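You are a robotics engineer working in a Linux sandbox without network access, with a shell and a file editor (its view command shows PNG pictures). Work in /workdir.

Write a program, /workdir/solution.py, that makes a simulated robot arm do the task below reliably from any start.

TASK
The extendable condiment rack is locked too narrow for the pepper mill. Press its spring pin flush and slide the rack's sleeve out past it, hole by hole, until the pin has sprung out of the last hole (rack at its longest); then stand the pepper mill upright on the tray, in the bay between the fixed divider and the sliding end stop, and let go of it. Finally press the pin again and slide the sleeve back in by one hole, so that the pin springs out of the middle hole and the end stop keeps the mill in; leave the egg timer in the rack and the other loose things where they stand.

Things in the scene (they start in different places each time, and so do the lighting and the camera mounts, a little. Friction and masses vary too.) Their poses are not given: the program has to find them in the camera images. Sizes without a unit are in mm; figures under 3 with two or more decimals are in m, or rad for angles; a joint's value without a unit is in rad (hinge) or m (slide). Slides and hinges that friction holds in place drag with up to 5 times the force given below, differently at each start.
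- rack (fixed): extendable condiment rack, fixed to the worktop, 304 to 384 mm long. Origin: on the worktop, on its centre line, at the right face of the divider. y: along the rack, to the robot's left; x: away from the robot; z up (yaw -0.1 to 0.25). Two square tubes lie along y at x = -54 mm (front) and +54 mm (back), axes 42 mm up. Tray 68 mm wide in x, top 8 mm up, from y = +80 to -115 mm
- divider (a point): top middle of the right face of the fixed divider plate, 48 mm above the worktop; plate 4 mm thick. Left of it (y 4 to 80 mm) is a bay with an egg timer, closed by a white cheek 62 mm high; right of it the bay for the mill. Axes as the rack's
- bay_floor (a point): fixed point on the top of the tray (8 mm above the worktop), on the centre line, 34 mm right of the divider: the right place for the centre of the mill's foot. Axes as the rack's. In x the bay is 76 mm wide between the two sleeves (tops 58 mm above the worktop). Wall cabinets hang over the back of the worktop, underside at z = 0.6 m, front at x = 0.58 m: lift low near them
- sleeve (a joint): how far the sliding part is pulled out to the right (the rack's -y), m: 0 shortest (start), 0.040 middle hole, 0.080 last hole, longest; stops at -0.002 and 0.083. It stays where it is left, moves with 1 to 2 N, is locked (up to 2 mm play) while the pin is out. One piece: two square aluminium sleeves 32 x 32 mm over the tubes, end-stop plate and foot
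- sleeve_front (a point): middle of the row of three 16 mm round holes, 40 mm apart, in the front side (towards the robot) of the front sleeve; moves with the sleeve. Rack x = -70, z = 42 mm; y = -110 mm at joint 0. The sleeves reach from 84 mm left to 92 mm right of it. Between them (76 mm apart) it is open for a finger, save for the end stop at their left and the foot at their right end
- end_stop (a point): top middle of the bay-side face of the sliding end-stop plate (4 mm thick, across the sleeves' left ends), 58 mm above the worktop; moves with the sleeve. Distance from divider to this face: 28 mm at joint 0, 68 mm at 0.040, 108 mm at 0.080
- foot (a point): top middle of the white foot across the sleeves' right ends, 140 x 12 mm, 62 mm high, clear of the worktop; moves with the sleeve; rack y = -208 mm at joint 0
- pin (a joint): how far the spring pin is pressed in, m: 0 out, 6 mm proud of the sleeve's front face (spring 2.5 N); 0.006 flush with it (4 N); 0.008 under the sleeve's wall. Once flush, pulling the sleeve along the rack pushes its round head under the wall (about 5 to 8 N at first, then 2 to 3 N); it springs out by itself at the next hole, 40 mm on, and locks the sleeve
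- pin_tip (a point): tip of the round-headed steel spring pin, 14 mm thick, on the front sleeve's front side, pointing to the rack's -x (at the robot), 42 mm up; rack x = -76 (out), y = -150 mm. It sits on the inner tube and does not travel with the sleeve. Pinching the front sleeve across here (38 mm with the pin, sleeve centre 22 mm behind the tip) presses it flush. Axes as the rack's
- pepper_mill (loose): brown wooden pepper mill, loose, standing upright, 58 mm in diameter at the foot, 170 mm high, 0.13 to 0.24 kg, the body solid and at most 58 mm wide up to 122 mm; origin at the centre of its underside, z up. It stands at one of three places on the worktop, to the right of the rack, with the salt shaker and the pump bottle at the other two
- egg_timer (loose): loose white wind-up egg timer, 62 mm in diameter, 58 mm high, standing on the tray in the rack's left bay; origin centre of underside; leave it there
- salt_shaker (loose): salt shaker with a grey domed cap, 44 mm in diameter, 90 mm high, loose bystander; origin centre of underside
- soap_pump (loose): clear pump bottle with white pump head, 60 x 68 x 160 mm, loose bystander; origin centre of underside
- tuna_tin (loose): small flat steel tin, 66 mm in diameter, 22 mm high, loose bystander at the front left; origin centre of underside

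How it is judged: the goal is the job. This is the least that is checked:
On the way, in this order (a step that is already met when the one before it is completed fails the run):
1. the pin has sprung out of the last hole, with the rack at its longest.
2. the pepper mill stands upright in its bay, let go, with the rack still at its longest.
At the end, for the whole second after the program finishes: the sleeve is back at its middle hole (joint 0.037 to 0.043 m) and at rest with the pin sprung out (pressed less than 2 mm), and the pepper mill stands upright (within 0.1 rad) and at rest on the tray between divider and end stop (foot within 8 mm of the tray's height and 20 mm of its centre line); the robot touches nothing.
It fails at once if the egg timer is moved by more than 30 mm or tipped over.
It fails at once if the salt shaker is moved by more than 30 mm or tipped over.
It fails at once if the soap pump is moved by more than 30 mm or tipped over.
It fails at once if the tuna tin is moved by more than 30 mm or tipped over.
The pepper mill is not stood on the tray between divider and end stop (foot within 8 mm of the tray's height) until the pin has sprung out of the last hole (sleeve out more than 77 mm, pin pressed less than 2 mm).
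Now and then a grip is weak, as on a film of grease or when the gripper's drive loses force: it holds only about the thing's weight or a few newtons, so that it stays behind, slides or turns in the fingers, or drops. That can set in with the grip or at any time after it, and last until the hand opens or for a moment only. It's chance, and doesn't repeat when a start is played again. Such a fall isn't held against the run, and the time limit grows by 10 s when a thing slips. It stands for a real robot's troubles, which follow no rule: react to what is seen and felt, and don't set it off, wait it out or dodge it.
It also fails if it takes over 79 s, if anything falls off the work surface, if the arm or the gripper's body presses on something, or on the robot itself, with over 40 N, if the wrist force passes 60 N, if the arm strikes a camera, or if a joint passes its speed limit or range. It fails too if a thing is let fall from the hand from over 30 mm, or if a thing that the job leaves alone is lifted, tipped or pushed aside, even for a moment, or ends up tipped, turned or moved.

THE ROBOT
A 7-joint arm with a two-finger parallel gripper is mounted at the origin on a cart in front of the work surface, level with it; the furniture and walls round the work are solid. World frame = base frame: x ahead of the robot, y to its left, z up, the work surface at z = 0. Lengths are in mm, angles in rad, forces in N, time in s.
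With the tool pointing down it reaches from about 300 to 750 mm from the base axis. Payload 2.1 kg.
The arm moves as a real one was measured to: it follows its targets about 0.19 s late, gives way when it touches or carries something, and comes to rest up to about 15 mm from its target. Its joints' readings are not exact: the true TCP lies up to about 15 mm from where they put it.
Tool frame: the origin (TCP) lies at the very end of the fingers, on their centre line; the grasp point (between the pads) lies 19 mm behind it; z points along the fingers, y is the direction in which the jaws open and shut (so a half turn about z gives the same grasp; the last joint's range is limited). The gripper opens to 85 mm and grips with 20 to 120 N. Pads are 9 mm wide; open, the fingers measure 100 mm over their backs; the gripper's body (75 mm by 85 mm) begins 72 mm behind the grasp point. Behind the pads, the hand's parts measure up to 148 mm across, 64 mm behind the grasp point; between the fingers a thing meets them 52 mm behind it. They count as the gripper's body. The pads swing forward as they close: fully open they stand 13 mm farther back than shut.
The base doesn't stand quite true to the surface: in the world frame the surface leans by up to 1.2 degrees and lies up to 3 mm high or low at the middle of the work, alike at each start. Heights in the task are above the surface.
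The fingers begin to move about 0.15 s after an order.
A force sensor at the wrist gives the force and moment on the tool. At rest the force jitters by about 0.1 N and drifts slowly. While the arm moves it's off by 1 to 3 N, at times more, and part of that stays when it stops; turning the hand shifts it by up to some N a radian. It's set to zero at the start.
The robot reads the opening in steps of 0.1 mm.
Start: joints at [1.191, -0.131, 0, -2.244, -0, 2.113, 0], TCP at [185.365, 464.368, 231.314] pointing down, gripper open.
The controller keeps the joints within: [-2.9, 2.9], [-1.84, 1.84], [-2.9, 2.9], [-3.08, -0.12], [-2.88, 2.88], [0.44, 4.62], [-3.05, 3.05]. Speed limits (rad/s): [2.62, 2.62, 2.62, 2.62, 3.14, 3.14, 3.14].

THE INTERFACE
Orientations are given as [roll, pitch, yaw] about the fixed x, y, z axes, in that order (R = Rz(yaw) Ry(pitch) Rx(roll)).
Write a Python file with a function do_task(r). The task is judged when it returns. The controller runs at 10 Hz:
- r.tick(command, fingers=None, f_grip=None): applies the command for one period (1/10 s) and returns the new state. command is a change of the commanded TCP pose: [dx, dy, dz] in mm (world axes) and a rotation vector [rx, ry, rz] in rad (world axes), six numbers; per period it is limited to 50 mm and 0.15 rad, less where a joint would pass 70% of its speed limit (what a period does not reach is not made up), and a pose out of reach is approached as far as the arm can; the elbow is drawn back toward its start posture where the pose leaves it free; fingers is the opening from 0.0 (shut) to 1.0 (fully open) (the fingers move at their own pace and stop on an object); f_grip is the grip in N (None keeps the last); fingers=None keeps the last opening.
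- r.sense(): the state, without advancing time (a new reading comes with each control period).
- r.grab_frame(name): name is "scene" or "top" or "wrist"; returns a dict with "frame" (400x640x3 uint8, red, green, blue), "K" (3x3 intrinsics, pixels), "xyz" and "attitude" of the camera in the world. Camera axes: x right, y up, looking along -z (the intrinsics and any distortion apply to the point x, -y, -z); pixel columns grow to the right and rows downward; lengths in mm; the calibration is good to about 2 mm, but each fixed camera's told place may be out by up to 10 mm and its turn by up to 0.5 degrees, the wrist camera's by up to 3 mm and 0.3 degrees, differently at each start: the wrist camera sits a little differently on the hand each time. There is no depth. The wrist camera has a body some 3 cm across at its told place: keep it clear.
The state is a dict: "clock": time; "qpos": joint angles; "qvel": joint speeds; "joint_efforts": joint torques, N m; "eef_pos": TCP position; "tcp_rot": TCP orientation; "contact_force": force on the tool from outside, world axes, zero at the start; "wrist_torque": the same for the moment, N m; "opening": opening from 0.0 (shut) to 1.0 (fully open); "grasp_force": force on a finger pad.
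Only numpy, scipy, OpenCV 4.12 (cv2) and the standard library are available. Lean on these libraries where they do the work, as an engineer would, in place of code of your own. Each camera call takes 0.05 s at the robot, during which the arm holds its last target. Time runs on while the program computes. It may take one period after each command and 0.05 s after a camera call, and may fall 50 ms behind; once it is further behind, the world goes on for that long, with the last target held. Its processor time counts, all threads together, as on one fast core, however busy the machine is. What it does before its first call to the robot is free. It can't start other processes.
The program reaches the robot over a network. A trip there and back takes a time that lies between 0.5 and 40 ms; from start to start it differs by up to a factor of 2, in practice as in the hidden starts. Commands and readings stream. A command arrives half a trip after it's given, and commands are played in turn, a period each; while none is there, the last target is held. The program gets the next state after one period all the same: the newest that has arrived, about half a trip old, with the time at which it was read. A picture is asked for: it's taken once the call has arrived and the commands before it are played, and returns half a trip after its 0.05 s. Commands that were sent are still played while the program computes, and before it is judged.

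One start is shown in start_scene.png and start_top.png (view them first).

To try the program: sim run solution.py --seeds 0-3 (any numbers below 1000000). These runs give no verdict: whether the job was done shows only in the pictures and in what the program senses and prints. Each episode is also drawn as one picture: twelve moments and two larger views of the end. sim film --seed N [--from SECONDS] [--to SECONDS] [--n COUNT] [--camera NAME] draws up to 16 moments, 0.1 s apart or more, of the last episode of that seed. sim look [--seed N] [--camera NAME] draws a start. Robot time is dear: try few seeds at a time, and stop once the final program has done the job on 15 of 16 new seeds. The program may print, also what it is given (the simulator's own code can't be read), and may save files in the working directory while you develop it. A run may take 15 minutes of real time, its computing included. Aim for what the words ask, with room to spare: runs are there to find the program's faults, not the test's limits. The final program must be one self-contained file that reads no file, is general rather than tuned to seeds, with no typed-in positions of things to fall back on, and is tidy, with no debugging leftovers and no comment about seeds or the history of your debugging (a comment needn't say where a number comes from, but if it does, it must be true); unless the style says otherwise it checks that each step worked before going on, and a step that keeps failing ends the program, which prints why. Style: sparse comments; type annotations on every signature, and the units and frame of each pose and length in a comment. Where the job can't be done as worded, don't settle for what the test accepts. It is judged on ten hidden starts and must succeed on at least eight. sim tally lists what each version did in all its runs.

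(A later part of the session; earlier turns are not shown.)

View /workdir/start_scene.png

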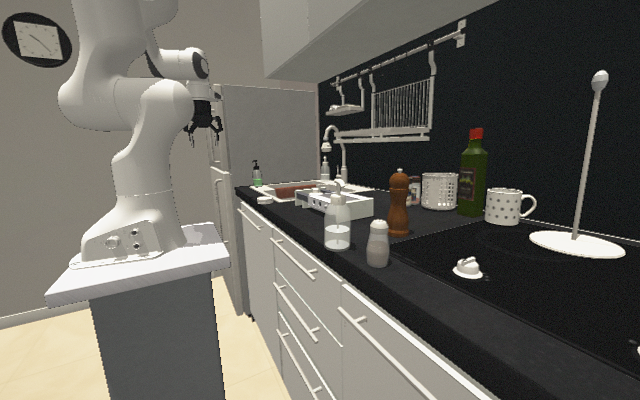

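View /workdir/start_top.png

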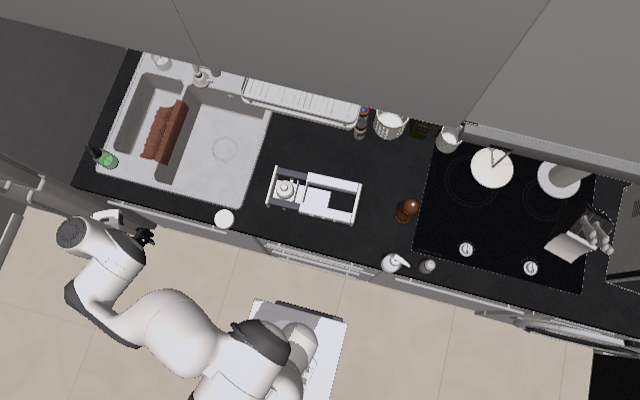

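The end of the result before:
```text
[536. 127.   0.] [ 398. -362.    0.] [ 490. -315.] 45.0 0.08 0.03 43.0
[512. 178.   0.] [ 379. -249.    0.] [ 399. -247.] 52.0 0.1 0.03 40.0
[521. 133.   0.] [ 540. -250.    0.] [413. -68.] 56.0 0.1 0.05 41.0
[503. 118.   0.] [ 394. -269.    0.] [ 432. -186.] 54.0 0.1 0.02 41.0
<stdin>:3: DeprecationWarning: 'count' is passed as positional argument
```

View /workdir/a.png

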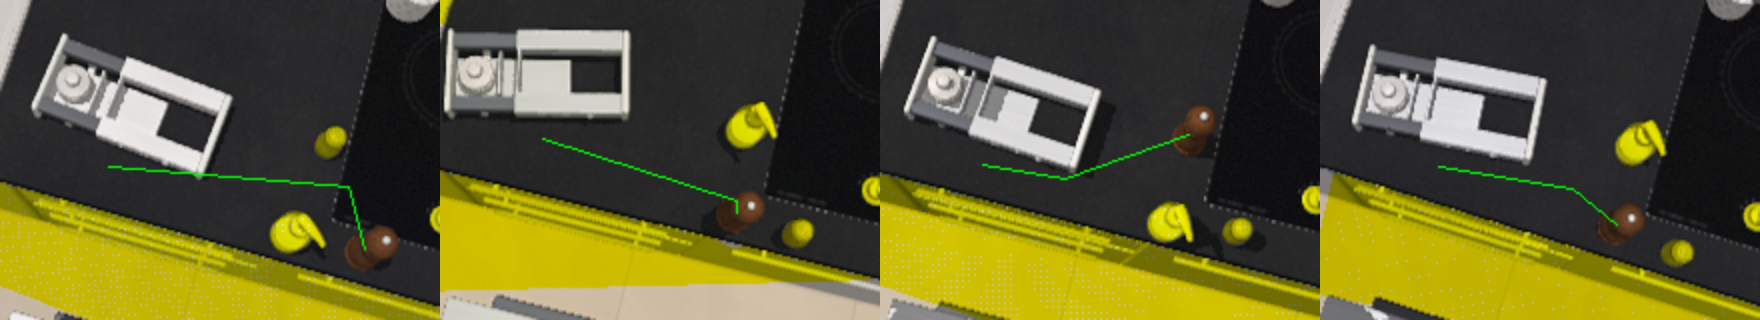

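```bash
cd /workdir; time sim run dev.py --seeds 0,2,4,5
```

```text
seed 0: ran (49.67 s)
  peaks (forces smoothed over 0.04 s; joint_speed as a share of its limit): {'wrist_N': 16.88, 'joint_speed': 0.29}
  printed:
    mount [-1.265  1.743  0.426] 40
      3.1 s  rack [542.1 123.1   7.7] [-0.015 -0.033 -0.102] 136
      4.5 s  sleeve out by -0.1 mm, pin 5.8 mm proud
      4.5 s     -0.6 77 24 [448.2 -18.   49.6] [-0.011 -0.029 -0.097]
      6.9 s     at pinch [ -51.8 -149.3   25.3]
      7.4 s     pinch 29.8 65.7 [-2.2  0.1  1.6]
      9.5 s     slid, left -2.3 drag 10.1 med 4.7
     11.3 s  sleeve out by 41.3 mm, pin 5.8 mm proud
     11.3 s     -0.3 85 24 [448.3 -18.3  49.2] [-0.012 -0.033 -0.097]
     12.9 s     at pinch [ -54.3 -150.3   25.9]
     13.4 s     pinch 29.8 65.2 [-4.6  1.4  5.4]
     15.4 s     slid, left -2.5 drag 10.6 med 4.7
     17.3 s  sleeve out by 81.7 mm, pin 6.0 mm proud
     17.3 s     0.2 94 24 [448.4 -18.2  47.9] [-0.011 -0.041 -0.098]
     19.4 s     mill [ 401.4 -375.6   14. ] [-0.015  0.023 -0.   ] 56 23 tool [ -8.4   3.3 184.4] rack [ -89.4 -509.9    4.5]
     21.4 s     mill [ 400.5 -374.9   12.1] [-0.015  0.026 -0.   ] 56 23 tool [ -1.2  -6.  108.2] rack [ -90.4 -509.2    2.6]
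     22.0 s     grasp 44.6 83.8
     22.0 s     via [[np.float64(501.40713555067066), np.float64(-379.2568532036174), np.float64(196.76824088662534)], array([415.767,  70.31 , 193.534])]
     22.2 s  the mill slipped
     22.8 s     down [ -85.6 -503.4  115. ] [-0.2 -0.3  4. ]
     23.4 s     mill [521.4  76.8  15.3] [0. 0. 0.] 0 0 tool [451.8  70.5 111.2] rack [-14. -48.   8.]
     24.7 s     mill [ 407.2 -373.3   13.8] [-0.015  0.024 -0.   ] 56 24 tool [ -1.   -4.5 188.3] rack [ -83.8 -507.1    4.1]
     26.6 s     mill [ 406.9 -372.1   11.9] [-0.017  0.026 -0.   ] 56 23 tool [  0.8  -4.5 107.3] rack [ -84.4 -505.8    2.3]
     27.2 s     mill [ 406.9 -372.1   12. ] [-0.017  0.026 -0.   ] 58 23 tool [ -2.3  -2.6 108.6] rack [ -84.3 -505.8    2.4]
     27.8 s     grasp 44.9 82.5
     27.8 s     via [[np.float64(498.3199547917676), np.float64(-339.4802758311846), np.float64(194.35689102696207)], array([413.931,  69.996, 190.82 ])]
     32.2 s     mill [416.3  57.4  80.7] [-0.056 -0.006 -0.002] 42 24 tool [ -6.4   1.1 110.7] rack [-113.9  -78.3   77.1]
     34.1 s     mill [537.3  93.4  81.9] [-0.061 -0.006  0.001] 40 24 tool [ -5.5   1.2 114.4] rack [  2.9 -30.7  74.1]
     34.1 s     bay [538.9  89.8  17.4] 45 10
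     35.6 s     mill [540.   92.1  33.1] [-0.019 -0.     0.006] 42 24 tool [ -5.3   1.4 117.7] rack [  1.5 -31.8  23.7]
     35.6 s     bay [538.2  89.5  16.6] 39 10
     37.6 s     down [ -3.5 -35.6 120.2] [-1.  -0.1  4.2]
     38.2 s     mill [535.1  90.4  17.2] [-0.011  0.018 -0.   ] 51 22 tool [ -4.9   0.7 111.4] rack [ -3.1 -33.4   8.7]
     38.2 s  the mill stands in its bay
     39.7 s  sleeve out by 82.0 mm, pin 6.0 mm proud
     39.7 s     -0.1 94 24 [448.5 -17.7  47.4] [-0.01  -0.046 -0.097]
     41.8 s     at pinch [ -52.1 -149.5   25.1]
     42.3 s     pinch 30.0 64.9 [-2.8  0.1  3.1]
     44.5 s     slid, left -1.5 drag 11.0 med 5.0
     46.8 s  sleeve out by 39.6 mm, pin 5.8 mm proud
     46.8 s     -0.3 81 24 [448.3 -18.   48.3] [-0.009 -0.04  -0.096]
     48.3 s     mill [537.   91.1  16.4] [0.003 0.013 0.   ] 43 13 tool [ 37.4   2.2 179.3] rack [  0.5 -32.5   8.1]
     48.3 s  done
    d/r_15509_5549.pkl
seed 2: ran (42.68 s)
  peaks (forces smoothed over 0.04 s; joint_speed as a share of its limit): {'wrist_N': 14.95, 'joint_speed': 0.29}
  printed:
    mount [-1.768  1.125 -1.088] 40
      3.1 s  rack [521.8 125.1   7.5] [-0.013 -0.027 -0.078] 135
      4.6 s  sleeve out by 0.5 mm, pin 5.5 mm proud
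      4.6 s     0.3 79 24 [432.5 -17.5  49.5] [-0.01  -0.023 -0.074]
      6.9 s     at pinch [ -51.6 -148.7   25.5]
      7.4 s     pinch 30.0 63.0 [-1.4  0.4  0.6]
      9.5 s     slid, left -2.9 drag 10.4 med 5.2
     11.4 s  sleeve out by 42.0 mm, pin 5.5 mm proud
     11.4 s     -0.7 87 24 [432.6 -18.2  48.9] [-0.011 -0.029 -0.073]
     13.3 s     at pinch [ -52.9 -150.5   26.7]
     13.8 s     pinch 29.8 64.8 [-4.7  1.   5.4]
     15.8 s     slid, left -3.1 drag 10.5 med 5.3
     17.6 s  sleeve out by 82.4 mm, pin 5.8 mm proud
     17.6 s     0.2 95 24 [432.5 -18.   48. ] [-0.01  -0.035 -0.073]
     19.7 s     mill [ 542.  -264.6   13.3] [-0.032  0.007 -0.   ] 54 24 tool [-11.5  -3.4 185.3] rack [  49.9 -387.5    0.5]
     21.6 s     mill [ 541.9 -263.5   13.2] [-0.027  0.006 -0.   ] 55 23 tool [ -3.4  -3.9 105.1] rack [  49.6 -386.4    0.5]
     22.2 s     grasp 45.1 81.8
     22.2 s     via [[np.float64(406.8617525870528), np.float64(57.9231549810022), np.float64(194.87561944062128)], array([395.862,  71.047, 190.623])]
     25.7 s     mill [393.2  57.2  82.5] [-0.057  0.02  -0.   ] 40 22 tool [ -4.9  -2.4 109.3] rack [-119.5  -78.2   78.8]
     27.6 s     mill [519.7  96.5  81.1] [-0.05   0.018  0.001] 41 22 tool [ -4.2  -2.  112.9] rack [  3.6 -29.7  73.5]
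     27.6 s     bay [519.2  92.7  16.8] 45 10
     29.1 s     mill [519.8  94.3  32.6] [-0.026  0.001  0.007] 40 23 tool [ -4.2  -2.2 116.3] rack [  1.1 -32.5  23.8]
     29.1 s     bay [518.8  92.8  16.4] 35 6
     31.2 s     down [ -2.5 -35.3 117.7] [-1.2  0.1  5.5]
     31.8 s     mill [515.7  93.4  17.8] [-0.022 -0.005  0.   ] 49 22 tool [ -4.6  -3.2 108.2] rack [ -3.  -33.6   9.5]
     31.8 s  the mill stands in its bay
     33.3 s  sleeve out by 82.6 mm, pin 5.5 mm proud
     33.3 s     -1.1 93 24 [432.6 -17.8  47.5] [-0.009 -0.04  -0.073]
     35.4 s     at pinch [ -52.  -150.7   25.3]
     35.9 s     pinch 30.0 65.3 [-3.1  0.3  3.8]
     37.9 s     slid, left -1.1 drag 10.4 med 4.8
     39.8 s  sleeve out by 39.9 mm, pin 5.5 mm proud
     39.8 s     -0.2 78 24 [432.6 -17.9  48.1] [-0.008 -0.035 -0.073]
     41.3 s     mill [517.6  95.1  15.5] [ 0.002 -0.001 -0.   ] 43 11 tool [ 39.7   1.3 179.7] rack [ -0.7 -30.7   7.7]
     41.3 s  done
    d/r_13929_7386.pkl
seed 4: ran (44.12 s)
  peaks (forces smoothed over 0.04 s; joint_speed as a share of its limit): {'wrist_N': 16.78, 'joint_speed': 0.29}
  printed:
    mount [ 1.094  0.86  -2.58 ] 40
      3.1 s  rack [556.3 138.2   8.2] [-0.019 -0.012 -0.082] 130
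      4.5 s  sleeve out by -1.0 mm, pin 5.2 mm proud
      4.5 s     -1.6 79 24 [466.5  -5.7  51.6] [-0.015 -0.013 -0.077]
      6.9 s     at pinch [ -52.  -149.8   25. ]
      7.4 s     pinch 29.8 65.1 [-3.4 -0.   1.1]
      9.5 s     slid, left -1.4 drag 9.5 med 4.2
     11.3 s  sleeve out by 40.1 mm, pin 5.5 mm proud
     11.3 s     -0.7 87 24 [466.6  -6.5  51. ] [-0.014 -0.017 -0.076]
     12.9 s     at pinch [ -53.1 -150.3   26. ]
     13.4 s     pinch 29.8 66.3 [-4.8  0.6  5.4]
     15.3 s     slid, left -1.3 drag 9.4 med 4.0
     17.2 s  sleeve out by 80.2 mm, pin 5.5 mm proud
     17.2 s     -0.1 90 24 [466.6  -6.6  50.1] [-0.014 -0.023 -0.076]
     19.3 s     mill [ 542.8 -261.9   12.7] [ 0.004 -0.032 -0.   ] 56 23 tool [ -9.2  22.  187. ] rack [  18.5 -398.2   -1. ]
     21.3 s     mill [ 542.3 -260.9   12.9] [ 0.008 -0.032 -0.   ] 58 23 tool [  1.3   0.3 107.5] rack [  17.9 -397.3   -0.8]
     22.5 s     mill [ 542.4 -260.9   12.7] [ 0.007 -0.032 -0.   ] 58 23 tool [  0.6   3.5 106.9] rack [  18.  -397.2   -1. ]
     23.2 s     grasp 44.2 81.4
     23.2 s     via [[np.float64(426.94111485165257), np.float64(-158.93385724936473), np.float64(196.12000662731344)], array([424.941,  77.904, 193.513])]
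     26.9 s     mill [426.4  69.2  84.7] [-0.016 -0.044 -0.01 ] 40 23 tool [  1.2   4.7 110.7] rack [-121.1  -78.    78.7]
     28.8 s     mill [553.1 107.7  80.2] [-0.013 -0.027 -0.009] 42 23 tool [  1.6   4.8 114.3] rack [  2.2 -29.9  72. ]
     28.8 s     bay [553.7 102.8  16.7] 47 10
     30.3 s     mill [554.5 103.   38.1] [-0.012 -0.038 -0.011] 39 22 tool [  1.6   4.9 113.8] rack [  1.3 -34.1  29.4]
     30.3 s     bay [553.2 103.1  16.5] 43 10
     32.0 s     down [ -4.3 -36.4 118. ] [-0.8 -0.3  4.5]
     32.6 s     mill [553.9 100.9  16.8] [ 0.023 -0.041 -0.   ] 51 22 tool [  1.3   3.8 109.7] rack [  0.9 -36.2   8.3]
     32.6 s  the mill stands in its bay
     34.3 s  sleeve out by 80.5 mm, pin 5.5 mm proud
     34.3 s     -0.0 89 24 [466.7  -6.2  49.4] [-0.013 -0.028 -0.076]
     36.6 s     at pinch [ -52.  -148.6   24.9]
     37.1 s     pinch 30.0 64.0 [-2.9 -0.5  0.6]
     39.3 s     slid, left -2.9 drag 10.1 med 5.0
     41.2 s  sleeve out by 38.2 mm, pin 5.5 mm proud
     41.2 s     -0.2 79 24 [466.6  -6.4  50. ] [-0.013 -0.025 -0.075]
     42.8 s     mill [555.  101.1  14.4] [ 0.014 -0.033 -0.   ] 45 11 tool [ 32.7   6.2 181.2] rack [  3.1 -35.8   6. ]
     42.8 s  done
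    d/r_15314_6717.pkl
seed 5: ran (42.67 s)
  peaks (forces smoothed over 0.04 s; joint_speed as a share of its limit): {'wrist_N': 13.57, 'joint_speed': 0.3}
  printed:
    mount [ 2.471  1.451 -1.72 ] 40
      3.0 s  rack [549.7 155.3   7.9] [-0.018 -0.027 -0.013] 129
      4.5 s  sleeve out by -0.4 mm, pin 5.5 mm proud
      4.5 s     -0.5 78 24 [469.9   6.6  50.4] [-0.016 -0.022 -0.009]
      6.8 s     at pinch [ -51.7 -149.9   25.7]
      7.3 s     pinch 30.0 62.9 [-2.  -0.2  1.9]
      9.7 s     slid, left -2.0 drag 13.3 med 7.9
     11.5 s  sleeve out by 40.3 mm, pin 5.5 mm proud
     11.5 s     -1.3 86 24 [470.1   5.3  50.1] [-0.017 -0.024 -0.01 ]
     13.1 s     at pinch [ -55.2 -150.2   26. ]
     13.6 s     pinch 29.8 62.4 [-3.5  0.6  3.8]
     15.8 s     slid, left -1.4 drag 13.2 med 7.4
     17.6 s  sleeve out by 80.8 mm, pin 5.8 mm proud
     17.6 s     0.4 90 24 [470.2   5.7  49.8] [-0.017 -0.024 -0.009]
     19.6 s     mill [ 377.6 -251.3    7.4] [-0.021 -0.016  0.   ] 53 22 tool [-10.9  13.2 193.5] rack [-167.2 -407.1   -2.5]
     21.0 s     mill [ 377.  -249.9    8.4] [-0.016 -0.014  0.   ] 56 22 tool [ -2.2   4.4 103.6] rack [-167.9 -405.7   -1.5]
     21.6 s     grasp 45.2 82.7
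     21.6 s     via [[np.float64(410.91333751035563), np.float64(-253.69181691806654), np.float64(191.49512834635186)], array([428.423,  88.965, 189.758])]
     25.2 s     mill [423.   80.2  87. ] [-0.012 -0.008 -0.003] 41 23 tool [ -1.6   0.3 104.1] rack [-122.9  -76.6   81.6]
     27.2 s     mill [550.3 123.8  79.1] [-0.03   0.001  0.002] 38 22 tool [ -1.5   0.7 108.5] rack [  3.7 -31.6  71.3]
     27.2 s     bay [549.1 120.7  16.7] 45 10
     28.6 s     mill [549.5 120.9  34.4] [-0.045 -0.006  0.001] 42 23 tool [ -1.2   0.5 111.5] rack [  0.8 -34.   25.7]
     28.6 s     bay [548.7 121.3  16.2] 41 10
     30.5 s     down [  1.  -33.9 114.9] [-0.8  0.1  4.5]
     31.1 s     mill [550.5 118.7  16.9] [-0.006 -0.018  0.   ] 54 22 tool [ -0.9  -0.4 106.1] rack [  1.9 -36.6   8.7]
     31.1 s  the mill stands in its bay
     32.7 s  sleeve out by 80.8 mm, pin 5.8 mm proud
     32.7 s     -0.7 90 24 [470.2   5.9  49.8] [-0.016 -0.025 -0.009]
     35.1 s     at pinch [ -51.8 -148.7   24.9]
     35.6 s     pinch 30.0 63.1 [-1.4 -0.2 -1.2]
     37.9 s     slid, left -3.0 drag 13.0 med 7.6
     39.8 s  sleeve out by 38.1 mm, pin 5.8 mm proud
     39.8 s     -0.4 80 24 [470.1   5.5  50.5] [-0.017 -0.02  -0.01 ]
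     41.3 s     mill [551.4 119.2  16.1] [ 0.001 -0.019 -0.   ] 42 11 tool [ 33.3   6.1 179.5] rack [  3.5 -34.9   7.9]
     41.3 s  done
    d/r_12831_6741.pkl
seed 0 drawn, picture: /workdir/pics/film_12_0.png
seed 2 drawn, picture: /workdir/pics/film_12_2.png
seed 4 drawn, picture: /workdir/pics/film_12_4.png
seed 5 drawn, picture: /workdir/pics/film_12_5.png
4 run

real	2m3.790s
user	0m0.057s
sys	0m0.016s
```

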